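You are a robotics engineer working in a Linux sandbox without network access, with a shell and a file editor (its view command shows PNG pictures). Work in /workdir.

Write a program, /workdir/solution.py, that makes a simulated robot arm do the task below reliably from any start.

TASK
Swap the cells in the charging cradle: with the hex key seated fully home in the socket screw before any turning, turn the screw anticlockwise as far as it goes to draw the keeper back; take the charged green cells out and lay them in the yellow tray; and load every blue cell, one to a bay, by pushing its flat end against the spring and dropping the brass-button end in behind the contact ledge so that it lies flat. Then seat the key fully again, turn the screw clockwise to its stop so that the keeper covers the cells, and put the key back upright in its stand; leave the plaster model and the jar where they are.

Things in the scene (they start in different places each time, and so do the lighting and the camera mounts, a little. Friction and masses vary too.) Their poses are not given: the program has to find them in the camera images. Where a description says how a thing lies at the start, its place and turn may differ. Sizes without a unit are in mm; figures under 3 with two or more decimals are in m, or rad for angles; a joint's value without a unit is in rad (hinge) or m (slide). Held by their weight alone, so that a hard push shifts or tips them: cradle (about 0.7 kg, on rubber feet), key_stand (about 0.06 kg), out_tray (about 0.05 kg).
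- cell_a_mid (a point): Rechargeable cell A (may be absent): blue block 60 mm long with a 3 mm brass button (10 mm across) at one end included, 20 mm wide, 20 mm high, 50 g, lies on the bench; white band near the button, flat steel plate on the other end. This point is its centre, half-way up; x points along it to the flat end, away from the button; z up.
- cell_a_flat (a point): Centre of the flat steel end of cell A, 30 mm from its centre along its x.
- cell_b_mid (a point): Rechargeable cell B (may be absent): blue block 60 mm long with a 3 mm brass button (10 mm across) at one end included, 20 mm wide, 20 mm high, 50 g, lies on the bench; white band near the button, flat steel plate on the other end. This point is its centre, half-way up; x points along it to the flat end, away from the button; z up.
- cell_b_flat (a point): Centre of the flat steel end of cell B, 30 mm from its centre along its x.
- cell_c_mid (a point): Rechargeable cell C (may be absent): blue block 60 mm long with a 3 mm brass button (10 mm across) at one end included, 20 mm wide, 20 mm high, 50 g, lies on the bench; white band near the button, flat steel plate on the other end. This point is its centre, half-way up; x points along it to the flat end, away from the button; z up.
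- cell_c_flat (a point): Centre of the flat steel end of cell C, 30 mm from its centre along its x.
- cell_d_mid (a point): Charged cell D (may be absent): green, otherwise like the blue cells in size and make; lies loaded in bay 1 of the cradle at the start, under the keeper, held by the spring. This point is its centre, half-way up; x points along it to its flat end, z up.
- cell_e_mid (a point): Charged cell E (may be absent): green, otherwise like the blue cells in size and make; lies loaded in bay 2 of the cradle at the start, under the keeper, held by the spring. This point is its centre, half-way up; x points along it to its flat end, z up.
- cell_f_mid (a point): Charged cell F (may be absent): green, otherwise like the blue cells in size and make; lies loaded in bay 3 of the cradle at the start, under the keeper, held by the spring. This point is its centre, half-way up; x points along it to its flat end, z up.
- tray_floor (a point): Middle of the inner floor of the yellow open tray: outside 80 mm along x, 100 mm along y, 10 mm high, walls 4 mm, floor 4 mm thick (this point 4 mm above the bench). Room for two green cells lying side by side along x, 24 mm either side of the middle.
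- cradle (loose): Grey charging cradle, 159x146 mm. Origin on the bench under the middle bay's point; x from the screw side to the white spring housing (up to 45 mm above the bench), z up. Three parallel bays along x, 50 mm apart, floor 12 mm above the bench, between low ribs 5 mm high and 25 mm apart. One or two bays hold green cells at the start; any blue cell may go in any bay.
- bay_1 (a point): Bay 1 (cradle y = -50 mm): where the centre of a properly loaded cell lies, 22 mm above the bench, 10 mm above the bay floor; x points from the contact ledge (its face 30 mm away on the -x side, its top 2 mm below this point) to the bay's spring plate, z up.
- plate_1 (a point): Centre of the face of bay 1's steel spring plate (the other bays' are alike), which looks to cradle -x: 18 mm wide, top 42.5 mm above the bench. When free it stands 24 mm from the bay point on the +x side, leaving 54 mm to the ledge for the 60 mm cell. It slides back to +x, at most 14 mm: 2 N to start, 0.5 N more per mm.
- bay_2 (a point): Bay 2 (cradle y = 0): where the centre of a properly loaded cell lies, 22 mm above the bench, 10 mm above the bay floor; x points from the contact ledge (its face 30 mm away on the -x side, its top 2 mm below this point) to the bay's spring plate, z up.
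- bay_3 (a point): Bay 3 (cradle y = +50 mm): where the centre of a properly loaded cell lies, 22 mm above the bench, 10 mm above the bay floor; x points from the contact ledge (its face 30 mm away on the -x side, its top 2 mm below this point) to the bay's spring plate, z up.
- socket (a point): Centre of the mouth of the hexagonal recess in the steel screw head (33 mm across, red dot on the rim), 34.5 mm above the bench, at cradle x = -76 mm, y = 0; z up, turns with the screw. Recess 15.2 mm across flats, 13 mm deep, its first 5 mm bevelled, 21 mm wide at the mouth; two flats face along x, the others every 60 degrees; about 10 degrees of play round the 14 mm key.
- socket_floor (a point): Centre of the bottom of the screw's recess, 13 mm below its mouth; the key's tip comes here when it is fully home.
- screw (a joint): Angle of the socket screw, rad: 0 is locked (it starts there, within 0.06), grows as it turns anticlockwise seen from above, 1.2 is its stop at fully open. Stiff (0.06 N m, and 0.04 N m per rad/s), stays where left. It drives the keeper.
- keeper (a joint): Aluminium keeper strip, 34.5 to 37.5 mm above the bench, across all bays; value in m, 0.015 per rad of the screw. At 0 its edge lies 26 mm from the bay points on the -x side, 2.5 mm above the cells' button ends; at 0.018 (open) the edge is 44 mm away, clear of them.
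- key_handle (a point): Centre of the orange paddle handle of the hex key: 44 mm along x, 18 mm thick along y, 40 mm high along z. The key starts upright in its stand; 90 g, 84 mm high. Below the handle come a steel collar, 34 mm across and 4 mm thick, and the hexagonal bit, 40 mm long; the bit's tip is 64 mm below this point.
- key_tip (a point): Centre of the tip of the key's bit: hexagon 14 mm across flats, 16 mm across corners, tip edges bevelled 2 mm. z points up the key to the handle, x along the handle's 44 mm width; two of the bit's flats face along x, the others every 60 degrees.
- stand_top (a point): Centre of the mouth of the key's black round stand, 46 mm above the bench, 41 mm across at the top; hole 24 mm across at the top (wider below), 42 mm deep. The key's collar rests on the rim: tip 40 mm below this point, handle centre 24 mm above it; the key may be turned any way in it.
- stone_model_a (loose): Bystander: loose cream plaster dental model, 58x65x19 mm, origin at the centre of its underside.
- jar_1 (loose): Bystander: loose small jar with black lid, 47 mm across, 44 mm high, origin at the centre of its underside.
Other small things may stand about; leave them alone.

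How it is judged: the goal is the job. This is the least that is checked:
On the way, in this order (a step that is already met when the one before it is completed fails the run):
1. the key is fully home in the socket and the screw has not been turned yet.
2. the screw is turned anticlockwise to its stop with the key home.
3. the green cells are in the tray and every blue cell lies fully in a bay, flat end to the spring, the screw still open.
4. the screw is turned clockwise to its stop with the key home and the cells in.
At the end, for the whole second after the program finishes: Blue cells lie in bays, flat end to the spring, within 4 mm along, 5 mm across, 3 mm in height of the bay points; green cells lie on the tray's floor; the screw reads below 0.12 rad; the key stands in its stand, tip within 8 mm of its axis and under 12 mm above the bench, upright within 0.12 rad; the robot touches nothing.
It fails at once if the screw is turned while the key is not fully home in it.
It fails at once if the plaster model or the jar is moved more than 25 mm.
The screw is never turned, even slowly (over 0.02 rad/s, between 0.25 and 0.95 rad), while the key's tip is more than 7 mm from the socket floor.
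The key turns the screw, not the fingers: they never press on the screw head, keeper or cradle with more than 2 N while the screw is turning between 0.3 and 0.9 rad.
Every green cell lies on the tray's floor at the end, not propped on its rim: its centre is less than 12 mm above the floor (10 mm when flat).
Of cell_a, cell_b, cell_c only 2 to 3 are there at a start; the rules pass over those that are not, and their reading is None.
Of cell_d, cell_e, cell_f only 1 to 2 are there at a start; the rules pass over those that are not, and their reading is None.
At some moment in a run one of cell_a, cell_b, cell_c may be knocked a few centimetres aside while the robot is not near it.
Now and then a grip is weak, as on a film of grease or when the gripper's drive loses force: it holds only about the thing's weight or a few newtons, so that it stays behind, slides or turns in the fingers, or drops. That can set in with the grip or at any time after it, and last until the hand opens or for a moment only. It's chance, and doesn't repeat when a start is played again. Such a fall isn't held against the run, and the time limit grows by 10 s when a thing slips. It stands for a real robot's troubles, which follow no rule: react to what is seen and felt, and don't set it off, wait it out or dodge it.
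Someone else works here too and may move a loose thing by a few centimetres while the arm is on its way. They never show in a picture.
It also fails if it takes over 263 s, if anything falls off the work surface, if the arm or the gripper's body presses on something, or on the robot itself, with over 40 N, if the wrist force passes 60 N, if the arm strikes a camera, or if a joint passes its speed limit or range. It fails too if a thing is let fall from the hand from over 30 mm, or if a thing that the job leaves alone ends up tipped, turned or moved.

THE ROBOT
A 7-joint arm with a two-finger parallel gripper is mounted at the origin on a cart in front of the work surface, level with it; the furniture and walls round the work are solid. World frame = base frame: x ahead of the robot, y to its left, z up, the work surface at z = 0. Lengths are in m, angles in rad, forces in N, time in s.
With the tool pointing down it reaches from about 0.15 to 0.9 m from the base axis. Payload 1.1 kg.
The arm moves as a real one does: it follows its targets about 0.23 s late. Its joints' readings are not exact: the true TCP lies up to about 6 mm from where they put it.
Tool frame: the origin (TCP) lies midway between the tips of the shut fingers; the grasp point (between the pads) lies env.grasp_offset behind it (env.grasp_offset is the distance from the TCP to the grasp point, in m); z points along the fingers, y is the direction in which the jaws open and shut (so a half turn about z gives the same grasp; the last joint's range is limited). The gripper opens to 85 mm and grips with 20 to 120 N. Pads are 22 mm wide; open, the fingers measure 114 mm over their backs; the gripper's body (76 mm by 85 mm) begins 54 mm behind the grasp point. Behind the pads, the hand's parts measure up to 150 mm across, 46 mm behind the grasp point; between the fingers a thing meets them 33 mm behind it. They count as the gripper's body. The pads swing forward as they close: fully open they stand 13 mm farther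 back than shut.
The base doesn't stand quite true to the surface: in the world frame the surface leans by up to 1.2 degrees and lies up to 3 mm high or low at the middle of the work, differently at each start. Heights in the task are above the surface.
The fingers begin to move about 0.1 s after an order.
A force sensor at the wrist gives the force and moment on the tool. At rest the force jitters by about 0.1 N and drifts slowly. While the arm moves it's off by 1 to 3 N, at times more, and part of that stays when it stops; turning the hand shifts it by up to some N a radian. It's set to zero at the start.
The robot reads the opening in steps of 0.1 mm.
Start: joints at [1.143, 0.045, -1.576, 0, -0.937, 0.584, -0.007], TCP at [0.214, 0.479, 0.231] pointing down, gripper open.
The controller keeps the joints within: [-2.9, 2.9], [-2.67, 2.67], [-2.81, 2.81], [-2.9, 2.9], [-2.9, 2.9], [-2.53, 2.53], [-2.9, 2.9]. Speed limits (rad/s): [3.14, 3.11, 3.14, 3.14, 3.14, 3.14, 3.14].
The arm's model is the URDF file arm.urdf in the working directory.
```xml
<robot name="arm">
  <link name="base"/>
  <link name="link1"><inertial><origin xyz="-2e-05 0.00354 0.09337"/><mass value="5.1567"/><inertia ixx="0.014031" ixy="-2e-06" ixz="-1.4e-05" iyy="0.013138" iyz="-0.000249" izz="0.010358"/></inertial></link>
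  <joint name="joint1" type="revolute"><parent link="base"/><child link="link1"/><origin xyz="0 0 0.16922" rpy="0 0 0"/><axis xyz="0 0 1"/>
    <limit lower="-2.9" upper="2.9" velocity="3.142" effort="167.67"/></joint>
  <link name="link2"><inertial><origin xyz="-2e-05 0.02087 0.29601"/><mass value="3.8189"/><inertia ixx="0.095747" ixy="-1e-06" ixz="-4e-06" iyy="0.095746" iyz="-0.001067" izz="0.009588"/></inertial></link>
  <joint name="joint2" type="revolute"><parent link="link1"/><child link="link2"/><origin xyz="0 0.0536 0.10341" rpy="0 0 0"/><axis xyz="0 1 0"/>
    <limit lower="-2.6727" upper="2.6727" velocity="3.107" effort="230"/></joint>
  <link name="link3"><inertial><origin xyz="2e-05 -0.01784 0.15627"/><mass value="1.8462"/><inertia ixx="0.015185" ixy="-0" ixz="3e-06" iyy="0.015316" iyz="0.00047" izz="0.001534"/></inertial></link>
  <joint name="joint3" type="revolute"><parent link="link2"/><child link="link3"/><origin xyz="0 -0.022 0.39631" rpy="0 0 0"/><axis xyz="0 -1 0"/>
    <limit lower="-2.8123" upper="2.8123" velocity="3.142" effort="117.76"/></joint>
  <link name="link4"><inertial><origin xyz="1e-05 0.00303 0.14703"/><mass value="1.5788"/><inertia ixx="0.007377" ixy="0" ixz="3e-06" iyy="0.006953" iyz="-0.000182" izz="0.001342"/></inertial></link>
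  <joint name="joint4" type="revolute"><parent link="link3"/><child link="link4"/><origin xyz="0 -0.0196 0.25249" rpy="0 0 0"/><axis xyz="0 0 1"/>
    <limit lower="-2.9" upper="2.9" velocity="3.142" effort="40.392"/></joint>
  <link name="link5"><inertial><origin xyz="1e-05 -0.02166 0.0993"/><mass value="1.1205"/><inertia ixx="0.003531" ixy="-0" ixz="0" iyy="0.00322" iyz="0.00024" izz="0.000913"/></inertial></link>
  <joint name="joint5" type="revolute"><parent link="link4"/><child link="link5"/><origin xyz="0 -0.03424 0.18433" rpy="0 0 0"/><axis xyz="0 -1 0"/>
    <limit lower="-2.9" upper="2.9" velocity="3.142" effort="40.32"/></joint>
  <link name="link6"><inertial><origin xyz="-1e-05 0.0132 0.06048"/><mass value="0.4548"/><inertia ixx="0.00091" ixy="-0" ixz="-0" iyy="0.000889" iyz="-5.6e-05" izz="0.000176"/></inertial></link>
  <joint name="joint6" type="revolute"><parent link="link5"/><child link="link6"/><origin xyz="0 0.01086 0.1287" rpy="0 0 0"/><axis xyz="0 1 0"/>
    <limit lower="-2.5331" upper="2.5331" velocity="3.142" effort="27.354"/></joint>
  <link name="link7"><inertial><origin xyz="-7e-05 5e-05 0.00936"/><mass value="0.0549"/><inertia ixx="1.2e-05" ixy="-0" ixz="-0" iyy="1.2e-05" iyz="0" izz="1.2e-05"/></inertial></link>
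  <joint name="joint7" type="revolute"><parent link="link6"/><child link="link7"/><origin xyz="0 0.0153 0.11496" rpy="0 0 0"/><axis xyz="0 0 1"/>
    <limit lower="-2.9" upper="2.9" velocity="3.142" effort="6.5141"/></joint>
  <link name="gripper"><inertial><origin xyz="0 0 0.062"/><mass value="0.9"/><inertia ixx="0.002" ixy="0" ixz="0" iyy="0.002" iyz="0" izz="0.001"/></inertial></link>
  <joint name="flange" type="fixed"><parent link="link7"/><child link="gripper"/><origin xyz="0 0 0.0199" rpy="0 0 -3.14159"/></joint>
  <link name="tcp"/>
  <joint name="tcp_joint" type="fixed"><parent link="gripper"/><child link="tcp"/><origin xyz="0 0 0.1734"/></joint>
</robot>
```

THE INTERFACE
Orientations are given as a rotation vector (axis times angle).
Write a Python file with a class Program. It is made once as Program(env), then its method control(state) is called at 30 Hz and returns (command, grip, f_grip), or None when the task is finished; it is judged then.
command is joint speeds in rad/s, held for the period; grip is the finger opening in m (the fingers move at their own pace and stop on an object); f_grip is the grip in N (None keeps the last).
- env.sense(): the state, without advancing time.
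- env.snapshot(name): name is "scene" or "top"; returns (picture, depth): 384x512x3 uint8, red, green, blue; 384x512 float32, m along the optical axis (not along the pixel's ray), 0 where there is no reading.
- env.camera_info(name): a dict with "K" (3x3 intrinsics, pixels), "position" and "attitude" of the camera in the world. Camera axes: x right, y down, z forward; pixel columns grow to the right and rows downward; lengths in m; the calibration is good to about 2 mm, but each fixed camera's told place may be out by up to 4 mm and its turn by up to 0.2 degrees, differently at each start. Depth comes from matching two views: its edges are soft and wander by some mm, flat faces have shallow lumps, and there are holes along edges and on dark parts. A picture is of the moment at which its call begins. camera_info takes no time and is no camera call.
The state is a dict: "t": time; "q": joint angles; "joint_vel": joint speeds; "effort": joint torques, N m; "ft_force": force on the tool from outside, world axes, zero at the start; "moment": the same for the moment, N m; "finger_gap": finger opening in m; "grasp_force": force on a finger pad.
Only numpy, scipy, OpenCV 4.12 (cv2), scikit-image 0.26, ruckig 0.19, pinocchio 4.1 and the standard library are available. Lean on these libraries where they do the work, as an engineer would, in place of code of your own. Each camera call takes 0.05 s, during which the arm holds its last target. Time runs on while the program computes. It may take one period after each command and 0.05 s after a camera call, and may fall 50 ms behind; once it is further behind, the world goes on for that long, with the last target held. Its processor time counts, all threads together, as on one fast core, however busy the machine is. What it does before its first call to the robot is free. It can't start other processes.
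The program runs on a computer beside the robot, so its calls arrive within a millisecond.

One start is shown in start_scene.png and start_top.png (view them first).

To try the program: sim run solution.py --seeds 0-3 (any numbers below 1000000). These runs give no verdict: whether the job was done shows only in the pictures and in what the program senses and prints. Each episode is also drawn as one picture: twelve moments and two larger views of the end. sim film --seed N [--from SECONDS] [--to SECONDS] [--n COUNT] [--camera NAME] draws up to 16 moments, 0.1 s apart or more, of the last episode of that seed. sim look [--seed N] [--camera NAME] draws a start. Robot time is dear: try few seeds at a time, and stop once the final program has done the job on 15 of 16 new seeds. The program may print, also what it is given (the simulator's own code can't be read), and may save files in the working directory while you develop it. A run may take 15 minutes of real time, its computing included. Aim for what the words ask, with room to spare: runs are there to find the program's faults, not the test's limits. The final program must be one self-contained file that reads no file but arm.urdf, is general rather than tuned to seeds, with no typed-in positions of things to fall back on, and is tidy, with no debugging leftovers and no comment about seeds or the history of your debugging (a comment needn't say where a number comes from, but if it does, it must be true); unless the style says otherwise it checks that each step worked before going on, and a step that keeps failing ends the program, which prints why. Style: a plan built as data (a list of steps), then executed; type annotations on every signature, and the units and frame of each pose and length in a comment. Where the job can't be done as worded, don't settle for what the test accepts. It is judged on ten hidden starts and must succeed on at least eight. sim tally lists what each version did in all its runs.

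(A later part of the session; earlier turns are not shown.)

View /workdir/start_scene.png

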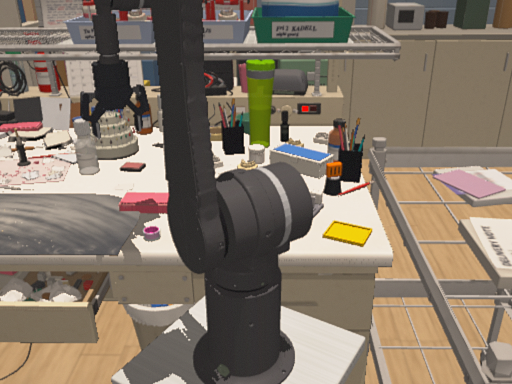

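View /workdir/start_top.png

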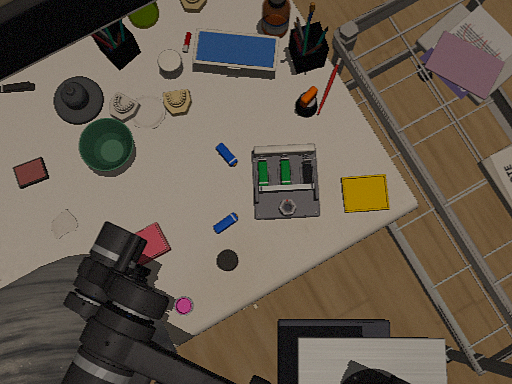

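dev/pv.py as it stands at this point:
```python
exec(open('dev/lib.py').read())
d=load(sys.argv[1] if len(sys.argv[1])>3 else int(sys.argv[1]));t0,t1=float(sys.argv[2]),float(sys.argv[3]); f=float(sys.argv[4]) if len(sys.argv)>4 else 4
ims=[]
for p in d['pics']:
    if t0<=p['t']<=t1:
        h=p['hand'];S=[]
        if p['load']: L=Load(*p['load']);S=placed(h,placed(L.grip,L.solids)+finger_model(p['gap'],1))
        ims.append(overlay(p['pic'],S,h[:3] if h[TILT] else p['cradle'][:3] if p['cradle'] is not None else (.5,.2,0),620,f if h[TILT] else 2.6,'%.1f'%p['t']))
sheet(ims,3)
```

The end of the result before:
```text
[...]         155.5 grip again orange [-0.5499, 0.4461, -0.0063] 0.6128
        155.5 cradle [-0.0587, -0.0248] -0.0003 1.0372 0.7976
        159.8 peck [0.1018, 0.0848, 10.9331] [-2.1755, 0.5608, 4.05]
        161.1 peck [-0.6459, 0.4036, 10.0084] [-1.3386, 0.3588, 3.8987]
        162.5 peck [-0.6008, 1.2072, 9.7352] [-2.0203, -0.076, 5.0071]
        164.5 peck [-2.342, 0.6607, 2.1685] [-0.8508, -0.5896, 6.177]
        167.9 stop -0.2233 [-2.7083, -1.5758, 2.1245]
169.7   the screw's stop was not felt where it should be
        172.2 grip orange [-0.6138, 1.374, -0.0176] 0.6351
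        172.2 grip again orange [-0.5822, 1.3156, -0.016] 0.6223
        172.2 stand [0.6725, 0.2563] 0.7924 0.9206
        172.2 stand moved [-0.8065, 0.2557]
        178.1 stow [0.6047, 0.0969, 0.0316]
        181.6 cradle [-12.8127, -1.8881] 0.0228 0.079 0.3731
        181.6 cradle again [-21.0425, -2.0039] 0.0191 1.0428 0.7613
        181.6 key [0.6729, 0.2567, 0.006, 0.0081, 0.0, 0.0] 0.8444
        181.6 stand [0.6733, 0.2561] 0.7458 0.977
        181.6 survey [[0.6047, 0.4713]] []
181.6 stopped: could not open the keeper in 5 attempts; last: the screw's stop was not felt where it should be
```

```bash
cd /workdir; cat > dev/lg.py <<'E'
exec(open('dev/lib.py').read())
d=load(sys.argv[1] if len(sys.argv[1])>3 else int(sys.argv[1]));t0,t1=float(sys.argv[2]),float(sys.argv[3]);k=int(sys.argv[4])
L=d['log'];L=L[(L[:,0]>=t0)&(L[:,0]<=t1)][::k]
print('t | target xyz yaw | actual xyz | q7 | F lat(moment), Fz | twist | raw F | gap grip')
for r in L: print('%6.2f | %6.1f %6.1f %5.1f %6.3f | %6.1f %6.1f %5.1f | %6.3f | %5.1f %5.1f %5.1f | %6.3f | %5.1f %5.1f %5.1f | %4.1f %2.0f'%(r[0],*r[1:4]*1e3,r[4],*r[7:10]*1e3,r[24],*r[25:29],*r[10:13],r[16]*1e3,r[17]))
E
python dev/lg.py -1 27 40 3;  python dev/lg.py -1 70 76 3; python dev/pv.py -1 50 125 5
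```

View /workdir/pics/a.png

```text
t | target xyz yaw | actual xyz | q7 | F lat(moment), Fz | twist | raw F | gap grip
 27.01 |  421.1  208.6  82.2 -0.196 |  421.7  208.8  85.1 |  0.634 |  -0.1   0.0   0.2 |  0.003 |   1.0  -1.7  -0.8 | 17.2 58
 27.11 |  421.1  208.6  81.3 -0.196 |  421.6  208.8  84.2 |  0.634 |  -0.3   0.1   0.4 | -0.011 |   1.3  -1.0  -0.6 | 17.2 59
 27.21 |  421.1  208.6  80.4 -0.196 |  421.4  208.7  83.4 |  0.634 |  -1.3   0.4   2.2 |  0.004 |  -0.6  -1.0   1.2 | 17.2 59
 27.31 |  421.1  208.6  85.7 -0.196 |  421.2  208.7  82.6 |  0.634 |  -2.6   0.7   3.9 |  0.003 |  -1.2  -0.7   2.9 | 17.2 59
 27.41 |  421.1  208.6  82.9 -0.196 |  421.0  208.7  82.1 |  0.634 |  -3.3   1.3   1.2 |  0.019 |  -1.8  -0.2   0.2 | 17.2 59
 27.51 |  421.0  208.6  83.0 -0.196 |  421.0  208.7  82.0 |  0.634 |  -3.3   1.3   1.3 |  0.018 |  -1.6   0.3   0.3 | 17.2 59
 27.61 |  420.4  208.8  83.3 -0.196 |  421.0  208.6  82.0 |  0.634 |  -3.4   1.3   1.2 |  0.008 |  -2.0  -0.1   0.2 | 17.2 59
 27.71 |  420.2  208.9  83.4 -0.196 |  421.0  208.7  82.0 |  0.634 |  -3.3   1.2   1.4 |  0.017 |  -2.0  -0.1   0.4 | 17.2 59
 27.81 |  420.2  208.9  83.4 -0.196 |  420.9  208.8  82.1 |  0.634 |  -3.0  -0.1   0.5 |  0.002 |  -1.3  -1.2  -0.5 | 17.2 59
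 27.91 |  420.2  208.9  83.4 -0.196 |  421.0  209.0  82.6 |  0.635 |  -2.7  -0.0  -0.6 |  0.000 |  -0.9  -1.6  -1.6 | 17.2 58
 28.01 |  420.2  208.9  83.1 -0.196 |  421.3  209.2  83.3 |  0.635 |  -1.6   0.1   0.0 |  0.001 |  -0.5  -1.4  -1.0 | 17.2 58
 28.11 |  420.2  208.9  82.2 -0.196 |  421.5  209.3  83.8 |  0.635 |  -1.1   0.1  -0.0 |  0.002 |   0.1  -1.3  -1.0 | 17.2 58
 28.21 |  420.2  208.9  81.3 -0.196 |  421.5  209.4  83.9 |  0.635 |  -0.9  -0.0   0.0 | -0.003 |   0.3  -1.0  -1.0 | 17.2 58
 28.31 |  420.2  208.9  80.4 -0.196 |  421.4  209.3  83.8 |  0.635 |  -0.4   0.2   0.6 |  0.001 |   0.6  -1.1  -0.4 | 17.2 58
 28.41 |  420.2  208.9  79.5 -0.196 |  421.2  209.3  83.4 |  0.635 |  -0.4   0.2   1.0 | -0.010 |   0.8  -1.2  -0.0 | 17.2 58
 28.51 |  420.2  208.9  78.6 -0.196 |  420.9  209.2  82.9 |  0.635 |  -0.4   0.2   1.0 | -0.012 |   0.5  -1.3  -0.0 | 17.2 58
 28.61 |  420.2  208.9  77.7 -0.196 |  420.7  209.1  82.5 |  0.635 |  -0.7   0.3   1.3 |  0.004 |   0.6  -1.1   0.3 | 17.2 59
 28.71 |  420.2  208.9  85.9 -0.196 |  420.5  209.0  81.3 |  0.635 |  -2.2   0.6   3.7 |  0.000 |  -0.8  -0.3   2.7 | 17.2 59
 28.81 |  420.2  208.9  81.6 -0.196 |  420.1  208.9  80.4 |  0.635 |  -2.8   1.1   2.7 |  0.001 |  -1.6  -0.1   1.7 | 17.2 59
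 28.91 |  420.0  208.9  81.7 -0.196 |  420.1  208.9  80.4 |  0.635 |  -3.0   1.0   1.8 |  0.017 |  -1.8   0.0   0.8 | 17.2 59
 29.01 |  419.4  209.1  82.0 -0.196 |  420.0  208.9  80.4 |  0.635 |  -2.3   1.5   1.5 |  0.002 |  -0.8   0.6   0.5 | 17.2 59
 29.11 |  419.2  209.1  82.1 -0.196 |  419.9  208.9  80.4 |  0.635 |  -1.5   1.8   1.2 |  0.018 |  -0.3   0.5   0.2 | 17.2 59
 29.21 |  419.2  209.1  82.1 -0.196 |  419.7  208.9  80.7 |  0.636 |  -0.7   0.2  -0.1 |  0.002 |   0.5  -1.2  -1.1 | 17.2 59
 29.31 |  419.2  209.1  82.1 -0.196 |  419.9  209.1  81.4 |  0.636 |  -0.0   0.1   0.2 |  0.002 |   0.8  -1.2  -0.8 | 17.2 59
 29.41 |  419.2  209.1  81.8 -0.196 |  419.9  209.2  82.0 |  0.636 |   0.0   0.0   0.3 |  0.000 |   1.0  -1.5  -0.7 | 17.2 59
 29.51 |  419.2  209.1  80.9 -0.196 |  419.9  209.3  82.3 |  0.636 |   0.0  -0.0  -0.3 |  0.000 |   0.9  -0.9  -1.3 | 17.2 59
 29.61 |  419.2  209.1  80.0 -0.196 |  419.9  209.3  82.3 |  0.636 |   0.0   0.0  -0.3 |  0.008 |   1.2  -1.0  -1.3 | 17.2 59
 29.71 |  419.2  209.1  79.1 -0.196 |  419.9  209.4  82.3 |  0.636 |  -0.0   0.0  -0.2 | -0.001 |   1.2  -1.1  -1.2 | 17.2 59
 29.81 |  419.2  209.1  78.2 -0.196 |  419.9  209.4  82.3 |  0.636 |  -0.1  -0.0  -0.1 |  0.010 |   1.0  -0.9  -1.1 | 17.2 59
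 29.91 |  419.2  209.1  77.3 -0.196 |  420.3  209.6  82.4 |  0.636 |  -0.0   0.0  -0.6 |  0.004 |   1.2  -0.9  -1.6 | 17.2 59
 30.01 |  419.2  209.1  76.4 -0.196 |  420.5  209.7  82.1 |  0.636 |  -0.7  -0.5   1.3 |  0.012 |   0.5  -1.5   0.3 | 17.2 59
 30.11 |  419.2  209.1  86.6 -0.196 |  420.0  209.5  80.7 |  0.636 |  -2.2  -0.7   5.0 |  0.002 |  -1.4  -2.4   4.0 | 17.2 59
 30.21 |  419.2  209.1  81.5 -0.196 |  419.7  209.3  80.1 |  0.636 |  -2.3  -0.8  -0.7 |  0.005 |  -1.1  -2.0  -1.7 | 17.2 58
 30.31 |  418.9  209.0  81.7 -0.196 |  419.6  209.3  80.1 |  0.636 |  -1.1   0.0  -0.4 |  0.003 |   0.3  -1.1  -1.3 | 17.2 58
 30.41 |  418.3  208.8  82.0 -0.196 |  419.4  209.2  80.1 |  0.636 |   0.1   0.0  -0.1 |  0.004 |   1.6  -1.3  -1.0 | 17.2 59
 30.51 |  418.3  208.8  82.0 -0.196 |  419.2  209.1  80.7 |  0.636 |   0.0   0.1  -0.2 | -0.006 |   1.3  -1.2  -1.2 | 17.2 59
 30.61 |  418.3  208.8  82.0 -0.196 |  419.4  209.2  81.7 |  0.637 |   0.1   0.0   0.1 |  0.013 |   1.3  -1.4  -0.9 | 17.2 59
 30.71 |  418.3  208.8  82.0 -0.196 |  419.5  209.3  82.4 |  0.637 |  -0.0   0.1   0.1 | -0.001 |   1.0  -1.1  -0.9 | 17.2 59
 30.81 |  418.3  208.8  81.5 -0.196 |  419.6  209.3  82.8 |  0.637 |   0.1   0.0   0.5 |  0.014 |   0.9  -1.1  -0.5 | 17.2 59
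 30.91 |  418.3  208.8  80.6 -0.196 |  419.6  209.3  82.9 |  0.637 |   0.0   0.1   0.4 | -0.004 |   1.0  -1.2  -0.6 | 17.2 59
 31.01 |  418.3  208.8  79.7 -0.196 |  419.6  209.3  82.9 |  0.637 |   0.0   0.1   0.3 |  0.005 |   1.3  -1.2  -0.7 | 17.2 59
 31.11 |  418.3  208.8  78.8 -0.196 |  419.4  209.2  82.7 |  0.637 |  -0.0   0.0   0.3 |  0.014 |   1.1  -1.4  -0.7 | 17.2 59
 31.21 |  418.3  208.8  77.9 -0.196 |  418.7  208.9  82.1 |  0.637 |   0.0   0.0   0.4 |  0.004 |   1.2  -1.2  -0.6 | 17.2 59
 31.31 |  418.3  208.8  77.0 -0.196 |  418.3  208.7  81.5 |  0.637 |  -0.0  -0.0  -0.2 | -0.005 |   1.6  -1.1  -1.1 | 17.2 59
 31.41 |  418.3  208.8  76.1 -0.196 |  418.8  208.9  80.7 |  0.637 |   0.1   0.1   0.4 |  0.008 |   1.3  -1.2  -0.6 | 17.2 59
 31.51 |  418.3  208.8  75.2 -0.196 |  418.8  209.0  79.2 |  0.637 |  -0.0   0.0   0.5 | -0.002 |   0.8  -1.0  -0.5 | 17.2 59
 31.61 |  418.3  208.8  74.3 -0.196 |  418.7  209.0  77.7 |  0.637 |   0.0   0.0   0.3 | -0.005 |   1.0  -1.2  -0.7 | 17.2 59
 31.71 |  418.3  208.8  73.4 -0.196 |  418.7  209.0  76.5 |  0.637 |   0.0   0.0  -0.0 | -0.009 |   0.8  -1.1  -1.0 | 17.2 59
 31.81 |  418.3  208.8  72.5 -0.196 |  418.7  208.9  75.5 |  0.637 |  -0.0   0.0   0.5 | -0.007 |   1.1  -1.1  -0.4 | 17.2 59
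 31.91 |  418.3  208.8  77.5 -0.196 |  418.8  209.0  74.6 |  0.637 |  -0.5  -0.4   5.0 |  0.006 |   0.8  -2.0   4.0 | 17.2 59
 32.01 |  418.3  208.8  74.9 -0.196 |  418.9  209.0  74.5 |  0.637 |  -1.8  -1.2  10.7 | -0.011 |  -0.7  -2.5   9.7 | 17.2 60
 32.11 |  418.2  208.7  74.9 -0.182 |  418.9  209.0  74.5 |  0.637 |  -1.8  -1.2  10.5 | -0.017 |  -0.4  -2.5   9.5 | 17.2 60
 32.21 |  418.1  208.7  74.9 -0.149 |  418.9  209.0  74.5 |  0.635 |  -1.8  -1.3  10.6 | -0.002 |  -0.4  -2.5   9.6 | 17.2 60
 32.31 |  418.0  208.6  74.9 -0.096 |  419.0  209.0  74.5 |  0.623 |  -2.0  -1.4   7.0 | -0.015 |  -0.0  -3.0   6.0 | 17.2 60
 32.41 |  417.9  208.5  74.9 -0.027 |  419.2  209.1  74.5 |  0.595 |  -2.0  -1.5  10.0 | -0.010 |  -0.9  -2.0   9.0 | 17.2 60
 32.51 |  417.8  208.4  74.9  0.043 |  419.2  209.1  74.5 |  0.551 |  -2.1  -3.5  13.6 | -0.066 |  -0.9  -4.1  12.6 | 17.2 61
 32.61 |  417.7  208.1  74.9  0.113 |  419.1  209.0  74.5 |  0.494 |  -1.9  -4.7  14.4 | -0.058 |  -1.1  -6.4  13.5 | 17.2 61
 32.71 |  417.6  207.8  74.9  0.183 |  418.9  208.8  74.5 |  0.430 |  -1.5  -5.4  14.5 | -0.076 |  -0.2  -6.2  13.5 | 17.2 61
 32.81 |  417.5  207.5  74.9  0.253 |  418.8  208.6  74.5 |  0.363 |  -1.3  -6.1  14.4 | -0.080 |  -0.5  -7.0  13.4 | 17.2 61
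 32.91 |  417.5  207.2  74.9  0.323 |  418.8  208.4  74.5 |  0.294 |  -0.9  -6.6  13.6 | -0.091 |   0.2  -7.5  12.6 | 17.2 61
 33.01 |  417.4  206.9  74.9  0.393 |  418.8  208.2  74.5 |  0.224 |  -0.4  -7.1  13.6 | -0.113 |  -0.0  -7.8  12.6 | 17.2 60
 33.11 |  417.4  206.6  74.9  0.463 |  418.8  208.0  74.5 |  0.153 |   0.0  -7.7  13.6 | -0.108 |   1.5  -7.4  12.6 | 17.2 60
 33.21 |  417.5  206.3  74.9  0.533 |  418.8  207.8  74.5 |  0.083 |   0.5  -8.1  13.1 | -0.091 |   2.5  -7.6  12.1 | 17.2 60
 33.31 |  417.5  206.0  74.9  0.603 |  418.9  207.6  74.5 |  0.012 |   0.6  -7.8  12.8 | -0.089 |   1.6  -7.2  11.8 | 17.2 60
 33.41 |  417.5  205.7  74.9  0.673 |  419.0  207.4  74.5 | -0.058 |   0.5  -7.4  12.7 | -0.095 |   1.2  -7.7  11.7 | 17.2 60
 33.51 |  417.6  205.4  74.9  0.743 |  419.1  207.1  74.5 | -0.129 |   0.5  -6.9  12.7 | -0.093 |   0.3  -6.5  11.7 | 17.2 60
 33.61 |  417.6  205.1  74.9  0.813 |  419.2  206.9  74.5 | -0.199 |   0.7  -6.4  12.6 | -0.083 |   2.0  -6.3  11.6 | 17.2 60
 33.71 |  417.7  204.8  74.9  0.883 |  419.3  206.7  74.5 | -0.270 |   0.7  -6.0  12.3 | -0.095 |   1.2  -5.8  11.3 | 17.2 60
 33.81 |  417.7  204.5  74.9  0.942 |  419.5  206.5  74.5 | -0.341 |   0.6  -5.6  12.5 | -0.080 |   2.6  -6.0  11.5 | 17.2 60
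 33.91 |  417.7  204.2  74.9  0.984 |  419.6  206.3  74.5 | -0.409 |   0.7  -5.0  12.2 | -0.082 |   1.4  -5.7  11.2 | 17.2 60
 34.01 |  417.8  204.0  74.9  1.015 |  419.8  206.1  74.5 | -0.469 |   0.6  -4.2  11.9 | -0.104 |   1.0  -4.5  10.9 | 17.2 60
 34.11 |  417.8  203.8  74.9  1.038 |  419.9  205.9  74.5 | -0.518 |   0.5  -3.2  11.1 | -0.061 |   0.8  -3.2  10.2 | 17.2 60
 34.21 |  417.8  203.7  74.9  1.055 |  420.0  205.8  74.5 | -0.556 |   0.4  -2.5  10.1 | -0.068 |   0.3  -2.6   9.1 | 17.2 60
 34.31 |  417.8  203.6  74.9  1.069 |  420.1  205.7  74.5 | -0.585 |   0.3  -1.8   9.7 | -0.049 |   0.3  -1.9   8.7 | 17.2 60
 34.41 |  417.9  203.5  74.9  1.083 |  420.1  205.6  74.5 | -0.607 |   0.2  -1.3   9.8 | -0.040 |   0.6  -1.7   8.8 | 17.2 60
 34.51 |  417.9  203.4  74.9  1.097 |  420.2  205.6  74.5 | -0.625 |   0.2  -0.9  10.3 | -0.059 |   0.4  -1.1   9.3 | 17.2 60
 34.61 |  417.9  203.4  74.9  1.111 |  420.2  205.5  74.5 | -0.641 |   0.2  -0.5   9.8 | -0.074 |  -0.0  -1.1   8.8 | 17.2 60
 34.71 |  417.9  203.4  74.9  1.125 |  420.3  205.5  74.5 | -0.656 |   0.2  -0.4  10.0 | -0.044 |   0.2  -0.7   9.0 | 17.2 60
 34.81 |  417.9  203.4  74.9  1.139 |  420.3  205.5  74.5 | -0.671 |   0.3  -0.4   9.6 | -0.067 |   0.7  -0.4   8.6 | 17.2 60
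 34.91 |  417.9  203.3  74.9  1.153 |  420.3  205.4  74.5 | -0.685 |   0.4  -0.4   9.4 | -0.056 |   0.2  -0.4   8.4 | 17.2 60
 35.01 |  418.0  203.3  74.9  1.167 |  420.4  205.4  74.5 | -0.699 |   0.4  -0.4   8.6 | -0.045 |   0.7  -0.6   7.6 | 17.2 60
 35.11 |  418.0  203.3  74.9  1.181 |  420.4  205.4  74.5 | -0.713 |   0.6  -0.5   8.7 | -0.060 |   1.2  -0.7   7.7 | 17.2 60
 35.21 |  418.0  203.3  74.9  1.195 |  420.4  205.4  74.5 | -0.727 |   0.6  -0.5   8.8 | -0.068 |   0.5  -0.5   7.8 | 17.2 60
 35.31 |  418.1  203.3  74.9  1.209 |  420.5  205.3  74.5 | -0.741 |   0.6  -0.5   9.3 | -0.051 |  -0.2  -0.6   8.3 | 17.2 60
 35.41 |  418.1  203.2  74.9  1.223 |  420.5  205.3  74.5 | -0.755 |   0.7  -0.5   8.2 | -0.050 |   0.5  -0.7   7.2 | 17.2 60
 35.51 |  418.1  203.2  74.9  1.237 |  420.6  205.3  74.5 | -0.769 |   0.8  -0.4   8.4 | -0.062 |   0.6  -0.9   7.4 | 17.2 60
 35.61 |  418.2  203.2  74.9  1.251 |  420.6  205.3  74.5 | -0.783 |   0.8  -0.3   8.0 | -0.043 |   0.5  -0.9   7.0 | 17.2 60
 35.71 |  418.2  203.2  74.9  1.265 |  420.6  205.3  74.6 | -0.798 |   0.9  -0.3   7.6 | -0.061 |   0.6  -0.5   6.6 | 17.2 60
 35.81 |  418.3  203.1  74.9  1.279 |  420.7  205.2  74.5 | -0.812 |   1.0  -0.5   7.4 | -0.054 |   1.1  -0.2   6.5 | 17.2 60
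 35.91 |  418.3  203.1  74.9  1.293 |  420.7  205.2  74.6 | -0.826 |   1.1  -0.4   7.4 | -0.044 |   0.7  -1.0   6.4 | 17.2 60
 36.01 |  418.4  203.1  74.9  1.307 |  420.8  205.2  74.6 | -0.840 |   1.3  -0.5   7.9 | -0.072 |   1.0  -0.7   6.9 | 17.2 60
 36.11 |  418.5  203.1  74.9  1.321 |  420.8  205.1  74.6 | -0.854 |   1.3  -0.5   7.5 | -0.075 |   0.9  -0.7   6.6 | 17.2 60
 36.21 |  418.5  203.0  74.9  1.335 |  420.8  205.1  74.6 | -0.868 |   1.3  -0.4   7.1 | -0.093 |   1.0  -1.1   6.1 | 17.2 60
 36.31 |  418.6  203.0  74.9  1.349 |  420.9  205.1  74.6 | -0.882 |   1.3  -0.2   6.9 | -0.092 |   1.0  -0.6   5.9 | 17.2 60
 36.41 |  418.7  203.0  74.9  1.363 |  420.9  205.0  74.6 | -0.896 |   1.3  -0.2   6.0 | -0.086 |   0.6   0.3   5.0 | 17.2 60
 36.51 |  418.7  203.0  74.9  1.377 |  421.0  205.0  74.6 | -0.910 |   1.4  -0.0   6.3 | -0.100 |   1.3  -0.2   5.3 | 17.2 60
 36.61 |  418.8  203.0  74.9  1.391 |  421.0  205.0  74.6 | -0.924 |   1.4  -0.0   6.0 | -0.129 |   1.0   0.2   5.0 | 17.2 60
 36.71 |  418.9  203.0  74.9  1.405 |  421.0  205.0  74.6 | -0.938 |   1.4   0.1   5.8 | -0.107 |   0.7  -0.0   4.8 | 17.2 60
 36.81 |  418.9  203.0  74.9  1.419 |  421.1  204.9  74.6 | -0.953 |   1.4   0.5   5.9 | -0.117 |   0.9   0.1   4.9 | 17.2 59
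 36.91 |  419.0  203.1  74.9  1.433 |  421.1  204.8  74.6 | -0.967 |   2.1   1.5   4.8 | -0.133 |   2.3   1.4   3.8 | 17.2 59
 37.01 |  419.0  203.1  74.9  1.404 |  421.1  204.7  74.6 | -0.981 |   3.3   2.8   2.4 | -0.138 |   3.3   2.7   1.4 | 17.2 59
 37.11 |  419.0  203.1  74.9  1.389 |  420.6  204.1  74.7 | -0.983 |   3.1   2.3   0.1 | -0.087 |   2.5   1.8  -0.8 | 17.2 59
 37.21 |  419.0  203.1  74.9  1.353 |  420.1  203.6  74.7 | -0.977 |   2.6   1.9  -1.2 | -0.024 |   2.4   1.2  -2.2 | 17.2 59
 37.31 |  419.0  203.1  74.9  1.308 |  419.8  203.3  74.7 | -0.961 |   2.0   1.7  -2.4 |  0.071 |   1.9   1.1  -3.4 | 17.2 58
 37.41 |  419.0  203.1  74.9  1.275 |  419.5  203.2  74.8 | -0.932 |   2.0   1.3  -2.8 |  0.054 |   2.1   1.3  -3.8 | 17.2 58
 37.51 |  419.0  203.1  74.9  1.265 |  419.4  203.2  74.8 | -0.898 |   1.6   1.5  -2.8 |  0.045 |   1.5   0.7  -3.8 | 17.2 59
 37.61 |  419.0  203.1  74.9  1.265 |  419.3  203.2  74.9 | -0.870 |   1.7   1.5  -2.5 |  0.038 |   1.4   1.2  -3.5 | 17.2 59
 37.71 |  419.0  203.1  74.9  1.265 |  419.2  203.2  74.9 | -0.852 |   1.8   1.7  -2.1 |  0.008 |   1.6   1.6  -3.1 | 17.2 59
 37.81 |  419.0  203.1  74.9  1.265 |  419.2  203.2  75.0 | -0.843 |   2.1   1.8  -2.0 |  0.019 |   1.4   1.6  -2.9 | 17.2 59
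 37.91 |  419.0  203.1  75.1  1.265 |  419.1  203.1  75.0 | -0.839 |   2.3   1.6  -2.0 |  0.026 |   1.7   1.1  -3.0 | 17.2 59
 38.01 |  419.0  203.1  76.3  1.265 |  419.0  203.1  75.0 | -0.837 |   2.2   1.3  -2.4 |  0.017 |   1.9   1.5  -3.3 | 17.2 59
 38.11 |  419.0  203.1  78.8  1.265 |  418.8  203.0  75.1 | -0.836 |   1.8   0.9  -3.0 | -0.003 |   1.3   0.8  -4.0 | 17.2 58
 38.21 |  419.0  203.1  81.8  1.265 |  418.3  202.8  75.7 | -0.836 |   2.3   0.7  -2.9 | -0.000 |   2.3   0.4  -3.8 | 17.2 58
 38.31 |  419.0  203.1  84.8  1.265 |  417.7  202.4  77.0 | -0.836 |   2.4   1.0  -2.9 | -0.012 |   2.3   1.0  -3.8 | 17.2 58
 38.41 |  419.0  203.1  87.8  1.265 |  417.7  202.5  80.0 | -0.836 |   0.8   0.5  -0.5 |  0.015 |   0.8  -0.1  -1.5 | 17.2 59
 38.51 |  419.0  203.1  90.6  1.265 |  417.8  202.5  83.4 | -0.836 |  -0.2   0.2   0.1 |  0.026 |  -0.6  -0.3  -0.9 | 17.2 59
 38.61 |  419.0  203.1  92.4  1.265 |  418.6  202.9  86.6 | -0.836 |  -0.2   0.2  -0.4 |  0.007 |  -0.9   0.4  -1.4 | 17.2 59
 38.71 |  419.0  203.1  92.9  1.265 |  419.0  203.2  89.5 | -0.835 |  -0.2   0.2  -0.2 |  0.018 |   0.1   0.3  -1.2 | 17.2 59
 38.81 |  419.0  203.1  92.9  1.265 |  419.3  203.3  91.6 | -0.835 |  -0.1   0.1  -0.1 |  0.024 |  -0.2   0.1  -1.1 | 17.2 59
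 38.91 |  419.0  203.1  97.3  1.265 |  419.4  203.4  92.7 | -0.835 |  -0.2   0.2  -0.1 |  0.026 |  -0.1  -0.1  -1.1 | 17.2 59
 39.01 |  419.0  203.1 110.7  1.265 |  419.1  203.3  93.6 | -0.835 |  -0.2   0.2  -0.4 |  0.016 |  -0.0   0.2  -1.4 | 17.2 59
 39.11 |  419.0  203.1 124.3  1.265 |  418.6  203.0  97.8 | -0.835 |  -0.2   0.3  -1.3 |  0.021 |  -0.6   0.8  -2.3 | 17.2 59
 39.21 |  419.0  203.1 128.9  1.265 |  418.9  203.2 107.5 | -0.835 |  -0.3   0.1  -0.8 |  0.012 |  -1.4   0.5  -1.7 | 17.2 59
 39.31 |  419.0  203.1 129.0  1.264 |  420.1  203.8 118.7 | -0.835 |  -0.2   0.3  -0.0 |  0.018 |  -0.6   0.4  -1.0 | 17.2 59
 39.41 |  421.5  202.7 129.0  1.250 |  420.5  204.0 125.5 | -0.835 |  -0.1   0.2   0.7 |  0.010 |  -0.1  -0.1  -0.3 | 17.2 59
 39.51 |  431.0  201.3 129.0  1.194 |  420.4  203.3 127.9 | -0.835 |  -0.3   0.3  -0.2 |  0.013 |  -0.9   0.4  -1.2 | 17.2 59
 39.61 |  448.3  198.7 129.0  1.092 |  421.5  202.2 129.6 | -0.833 |  -0.6   0.2   0.3 |  0.015 |  -0.8   1.1  -0.7 | 17.2 59
 39.71 |  472.4  195.1 129.0  0.950 |  429.7  202.2 131.4 | -0.828 |  -0.2   0.1  -0.3 |  0.016 |   0.8  -0.1  -1.3 | 17.2 59
 39.81 |  498.5  191.2 129.0  0.795 |  442.1  200.4 131.5 | -0.819 |  -0.3  -0.0  -0.4 |  0.024 |  -3.3  -1.4  -1.4 | 17.2 59
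 39.91 |  524.6  187.3 129.0  0.641 |  459.8  198.1 130.9 | -0.805 |  -0.3  -0.4   1.9 |  0.028 |   1.2  -0.1   0.9 | 17.2 59
t | target xyz yaw | actual xyz | q7 | F lat(moment), Fz | twist | raw F | gap grip
 70.03 |  414.6  206.0  77.8 -0.098 |  415.3  206.2  74.6 |  0.537 |  -1.2  -0.7   8.3 |  0.021 |   0.1  -1.8   7.0 | 17.2 60
 70.12 |  414.6  206.0  74.9 -0.098 |  415.3  206.3  74.5 |  0.537 |  -2.1  -1.3  12.2 | -0.012 |  -0.8  -2.3  10.9 | 17.2 60
 70.22 |  414.5  206.0  74.9 -0.084 |  415.3  206.3  74.5 |  0.537 |  -2.1  -1.3  12.3 |  0.002 |  -0.7  -2.3  11.0 | 17.2 60
 70.33 |  414.4  205.9  74.9 -0.051 |  415.3  206.3  74.5 |  0.535 |  -2.1  -1.4  12.4 | -0.003 |  -0.9  -2.2  11.1 | 17.2 60
 70.42 |  414.3  205.9  74.9 -0.018 |  415.4  206.3  74.6 |  0.523 |  -2.1  -1.1   8.8 |  0.001 |  -0.8  -2.1   7.5 | 17.2 60
 70.53 |  414.2  205.8  74.9  0.006 |  415.7  206.4  74.5 |  0.500 |  -2.1  -1.2  10.9 | -0.018 |  -0.4  -2.1   9.6 | 17.2 60
 70.62 |  414.1  205.7  74.9  0.023 |  416.0  206.5  74.5 |  0.474 |  -2.1  -1.4  12.6 | -0.023 |  -0.5  -2.3  11.3 | 17.2 60
 70.72 |  414.0  205.6  74.9  0.037 |  416.0  206.5  74.5 |  0.450 |  -1.6  -2.7  12.5 | -0.054 |  -0.7  -3.6  11.2 | 17.2 60
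 70.83 |  414.0  205.5  74.9  0.051 |  415.9  206.4  74.5 |  0.430 |  -1.2  -3.3  12.6 | -0.052 |  -0.3  -4.5  11.3 | 17.2 60
 70.92 |  413.9  205.3  74.9  0.065 |  415.8  206.4  74.5 |  0.413 |  -1.0  -3.6  12.6 | -0.049 |   0.7  -5.1  11.3 | 17.2 60
 71.03 |  413.9  205.1  74.9  0.079 |  415.7  206.4  74.5 |  0.398 |  -0.7  -4.0  11.8 | -0.073 |   0.2  -4.8  10.5 | 17.2 60
 71.12 |  413.8  204.9  74.9  0.093 |  415.7  206.3  74.5 |  0.383 |  -0.5  -4.2  12.2 | -0.071 |   0.5  -4.9  10.9 | 17.2 60
 71.22 |  413.8  204.7  74.9  0.107 |  415.6  206.3  74.5 |  0.368 |  -0.4  -4.4  12.2 | -0.069 |   0.7  -5.4  10.9 | 17.2 60
 71.33 |  413.8  204.4  74.9  0.121 |  415.5  206.2  74.5 |  0.354 |  -0.2  -4.6  12.4 | -0.061 |   0.8  -5.1  11.1 | 17.2 60
 71.42 |  413.8  204.2  74.9  0.135 |  415.5  206.2  74.5 |  0.339 |   0.1  -4.9  12.7 | -0.058 |   1.6  -5.4  11.4 | 17.2 60
 71.53 |  413.8  204.0  74.9  0.149 |  415.4  206.2  74.5 |  0.325 |   0.3  -5.1  12.5 | -0.074 |   1.7  -5.7  11.2 | 17.2 60
 71.62 |  413.8  203.7  74.9  0.163 |  415.4  206.1  74.5 |  0.310 |   0.1  -4.9  11.9 | -0.072 |   1.0  -5.8  10.6 | 17.2 60
 71.72 |  413.8  203.5  74.9  0.177 |  415.4  206.0  74.5 |  0.296 |   0.3  -5.0  12.1 | -0.067 |   1.3  -5.7  10.8 | 17.2 60
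 71.83 |  413.8  203.3  74.9  0.191 |  415.4  205.9  74.5 |  0.281 |  -0.1  -3.9  11.7 | -0.053 |   0.9  -5.0  10.4 | 17.2 60
 71.92 |  413.8  203.1  74.9  0.205 |  415.4  205.7  74.5 |  0.267 |  -0.3  -3.1  12.0 | -0.060 |   0.7  -4.0  10.6 | 17.2 60
 72.03 |  413.8  203.0  74.9  0.219 |  415.4  205.6  74.5 |  0.253 |  -0.6  -2.6  12.0 | -0.065 |   0.4  -3.7  10.7 | 17.2 60
 72.12 |  413.8  202.8  74.9  0.233 |  415.4  205.5  74.5 |  0.238 |  -0.6  -2.1  11.5 | -0.037 |   0.5  -3.3  10.2 | 17.2 60
 72.22 |  413.7  202.7  74.9  0.247 |  415.3  205.4  74.5 |  0.224 |  -0.8  -1.7  11.9 | -0.046 |   0.4  -2.3  10.6 | 17.2 60
 72.33 |  413.7  202.7  74.9  0.261 |  415.3  205.3  74.5 |  0.210 |  -1.0  -1.3  11.3 | -0.072 |   0.1  -1.9  10.0 | 17.2 60
 72.42 |  413.6  202.6  74.9  0.275 |  415.3  205.2  74.5 |  0.196 |  -0.9  -1.2  11.1 | -0.069 |   0.5  -2.2   9.8 | 17.2 60
 72.53 |  413.6  202.6  74.9  0.289 |  415.3  205.2  74.5 |  0.181 |  -0.8  -1.2  11.5 | -0.074 |   0.3  -2.0  10.2 | 17.2 60
 72.62 |  413.6  202.5  74.9  0.303 |  415.3  205.1  74.5 |  0.167 |  -0.7  -1.1  11.7 | -0.093 |  -0.0  -2.1  10.4 | 17.2 60
 72.72 |  413.5  202.4  74.9  0.317 |  415.3  205.1  74.5 |  0.153 |  -0.7  -1.2  11.6 | -0.091 |   0.1  -1.9  10.3 | 17.2 60
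 72.83 |  413.5  202.4  74.9  0.331 |  415.3  205.0  74.5 |  0.139 |  -0.6  -1.1  11.4 | -0.081 |   0.2  -1.9  10.1 | 17.2 60
 72.92 |  413.5  202.3  74.9  0.345 |  415.3  205.0  74.5 |  0.125 |  -0.5  -1.1  10.7 | -0.120 |  -0.0  -1.4   9.4 | 17.2 60
 73.03 |  413.4  202.3  74.9  0.359 |  415.3  204.9  74.5 |  0.111 |  -0.4  -1.2  10.3 | -0.126 |   0.8  -1.9   9.0 | 17.2 60
 73.12 |  413.4  202.2  74.9  0.373 |  415.3  204.9  74.5 |  0.097 |  -0.4  -1.2  10.6 | -0.115 |   0.3  -1.7   9.3 | 17.2 60
 73.22 |  413.4  202.1  74.9  0.387 |  415.3  204.8  74.5 |  0.083 |  -0.3  -1.2  10.9 | -0.124 |   0.4  -1.7   9.6 | 17.2 60
 73.33 |  413.4  202.1  74.9  0.401 |  415.3  204.8  74.6 |  0.069 |  -0.3  -1.2  10.7 | -0.134 |   0.2  -2.3   9.4 | 17.2 60
 73.42 |  413.4  202.1  74.9  0.371 |  415.3  204.7  74.5 |  0.056 |  -0.3  -1.2  10.9 | -0.142 |   0.5  -2.5   9.6 | 17.2 60
 73.53 |  413.4  202.1  74.9  0.357 |  415.3  204.7  74.6 |  0.054 |  -0.4  -0.9  10.6 | -0.122 |   0.3  -1.9   9.3 | 17.2 60
 73.62 |  413.4  202.1  74.9  0.321 |  415.3  204.7  74.6 |  0.060 |  -0.5  -0.6  11.2 | -0.071 |   0.2  -1.5   9.9 | 17.2 60
 73.72 |  413.4  202.1  74.9  0.276 |  415.3  204.7  74.6 |  0.076 |  -0.6  -0.0  11.3 |  0.030 |   0.2  -0.5  10.0 | 17.2 60
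 73.83 |  413.4  202.1  74.9  0.243 |  415.3  204.7  74.6 |  0.103 |  -1.2   1.1  10.9 |  0.104 |   0.2   0.9   9.6 | 17.2 60
 73.92 |  413.4  202.1  74.9  0.233 |  415.4  204.8  74.6 |  0.137 |  -1.8   2.5   9.9 |  0.094 |  -0.3   1.9   8.6 | 17.2 60
 74.03 |  413.4  202.1  74.9  0.232 |  415.4  204.8  74.6 |  0.166 |  -2.2   3.7  10.6 |  0.097 |  -1.3   2.6   9.3 | 17.2 60
 74.12 |  413.4  202.1  74.9  0.232 |  415.4  204.8  74.6 |  0.183 |  -2.3   3.8  10.7 |  0.096 |  -0.9   2.7   9.4 | 17.2 60
 74.22 |  413.4  202.1  74.9  0.232 |  415.4  204.9  74.6 |  0.192 |  -2.4   4.1  10.5 |  0.087 |  -1.5   2.8   9.2 | 17.2 60
 74.33 |  413.4  202.1  75.1  0.232 |  415.4  204.9  74.6 |  0.196 |  -2.5   4.3  10.2 |  0.096 |  -1.6   3.1   8.9 | 17.2 60
 74.42 |  413.4  202.1  76.3  0.232 |  415.4  204.9  74.6 |  0.198 |  -2.5   4.3  10.2 |  0.094 |  -1.7   3.1   8.9 | 17.2 60
 74.53 |  413.4  202.1  78.8  0.232 |  415.3  204.9  74.6 |  0.199 |  -1.7   4.0   6.3 |  0.087 |  -1.0   2.9   5.0 | 17.2 60
 74.62 |  413.4  202.1  81.8  0.232 |  415.0  204.6  74.8 |  0.200 |   1.4   0.7  -3.7 |  0.047 |   2.7  -0.2  -5.0 | 17.2 59
 74.72 |  413.4  202.1  84.8  0.232 |  414.0  203.6  76.1 |  0.200 |   1.6   0.5  -4.2 |  0.042 |   2.8   0.1  -5.5 | 17.2 59
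 74.83 |  413.4  202.1  87.8  0.232 |  412.6  202.3  78.3 |  0.200 |   1.4   0.3  -4.7 |  0.029 |   1.8  -0.3  -6.0 | 17.2 59
 74.92 |  413.4  202.1  90.6  0.232 |  411.3  201.3  80.8 |  0.200 |   1.1   0.1  -5.4 |  0.023 |   2.2  -0.9  -6.7 | 17.2 59
 75.03 |  413.4  202.1  92.4  0.232 |  411.8  201.3  84.7 |  0.200 |   0.9  -0.4  -5.2 |  0.009 |   1.7  -1.0  -6.5 | 17.2 59
 75.12 |  413.4  202.1  92.9  0.232 |  412.7  201.6  88.4 |  0.200 |   0.6  -0.5  -4.8 | -0.003 |   1.8  -0.7  -6.1 | 17.2 59
 75.22 |  413.4  202.1  92.9  0.232 |  413.3  201.9  91.0 |  0.200 |   0.7  -0.5  -4.6 | -0.010 |   1.7  -1.2  -5.9 | 17.2 59
 75.33 |  413.4  202.1  97.3  0.232 |  413.6  202.1  92.3 |  0.200 |   0.8  -0.5  -4.3 | -0.016 |   2.0  -1.0  -5.6 | 17.2 59
 75.42 |  413.4  202.1 110.7  0.232 |  413.8  202.2  93.5 |  0.200 |   1.3  -0.1  -5.4 | -0.023 |   2.4  -0.8  -6.7 | 17.2 59
 75.53 |  413.4  202.1 124.3  0.232 |  413.4  202.0  97.8 |  0.200 |   1.3  -0.1  -6.2 | -0.018 |   2.4  -0.3  -7.5 | 17.2 59
 75.62 |  413.4  202.1 128.9  0.232 |  413.4  202.1 107.5 |  0.200 |   1.0  -0.2  -4.6 | -0.017 |   2.5  -1.3  -5.9 | 17.2 59
 75.72 |  413.4  202.1 129.0  0.232 |  414.4  202.6 118.6 |  0.200 |   0.9  -0.1  -4.8 | -0.014 |   1.3  -0.5  -6.1 | 17.2 59
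 75.83 |  415.9  201.7 129.0  0.230 |  414.9  202.9 125.4 |  0.200 |   1.1   0.0  -3.3 | -0.000 |   1.6  -1.0  -4.6 | 17.2 59
 75.92 |  425.7  200.3 129.0  0.219 |  414.9  202.2 127.9 |  0.199 |   0.4   0.5  -4.1 |  0.026 |   0.9   0.2  -5.4 | 17.2 59
```

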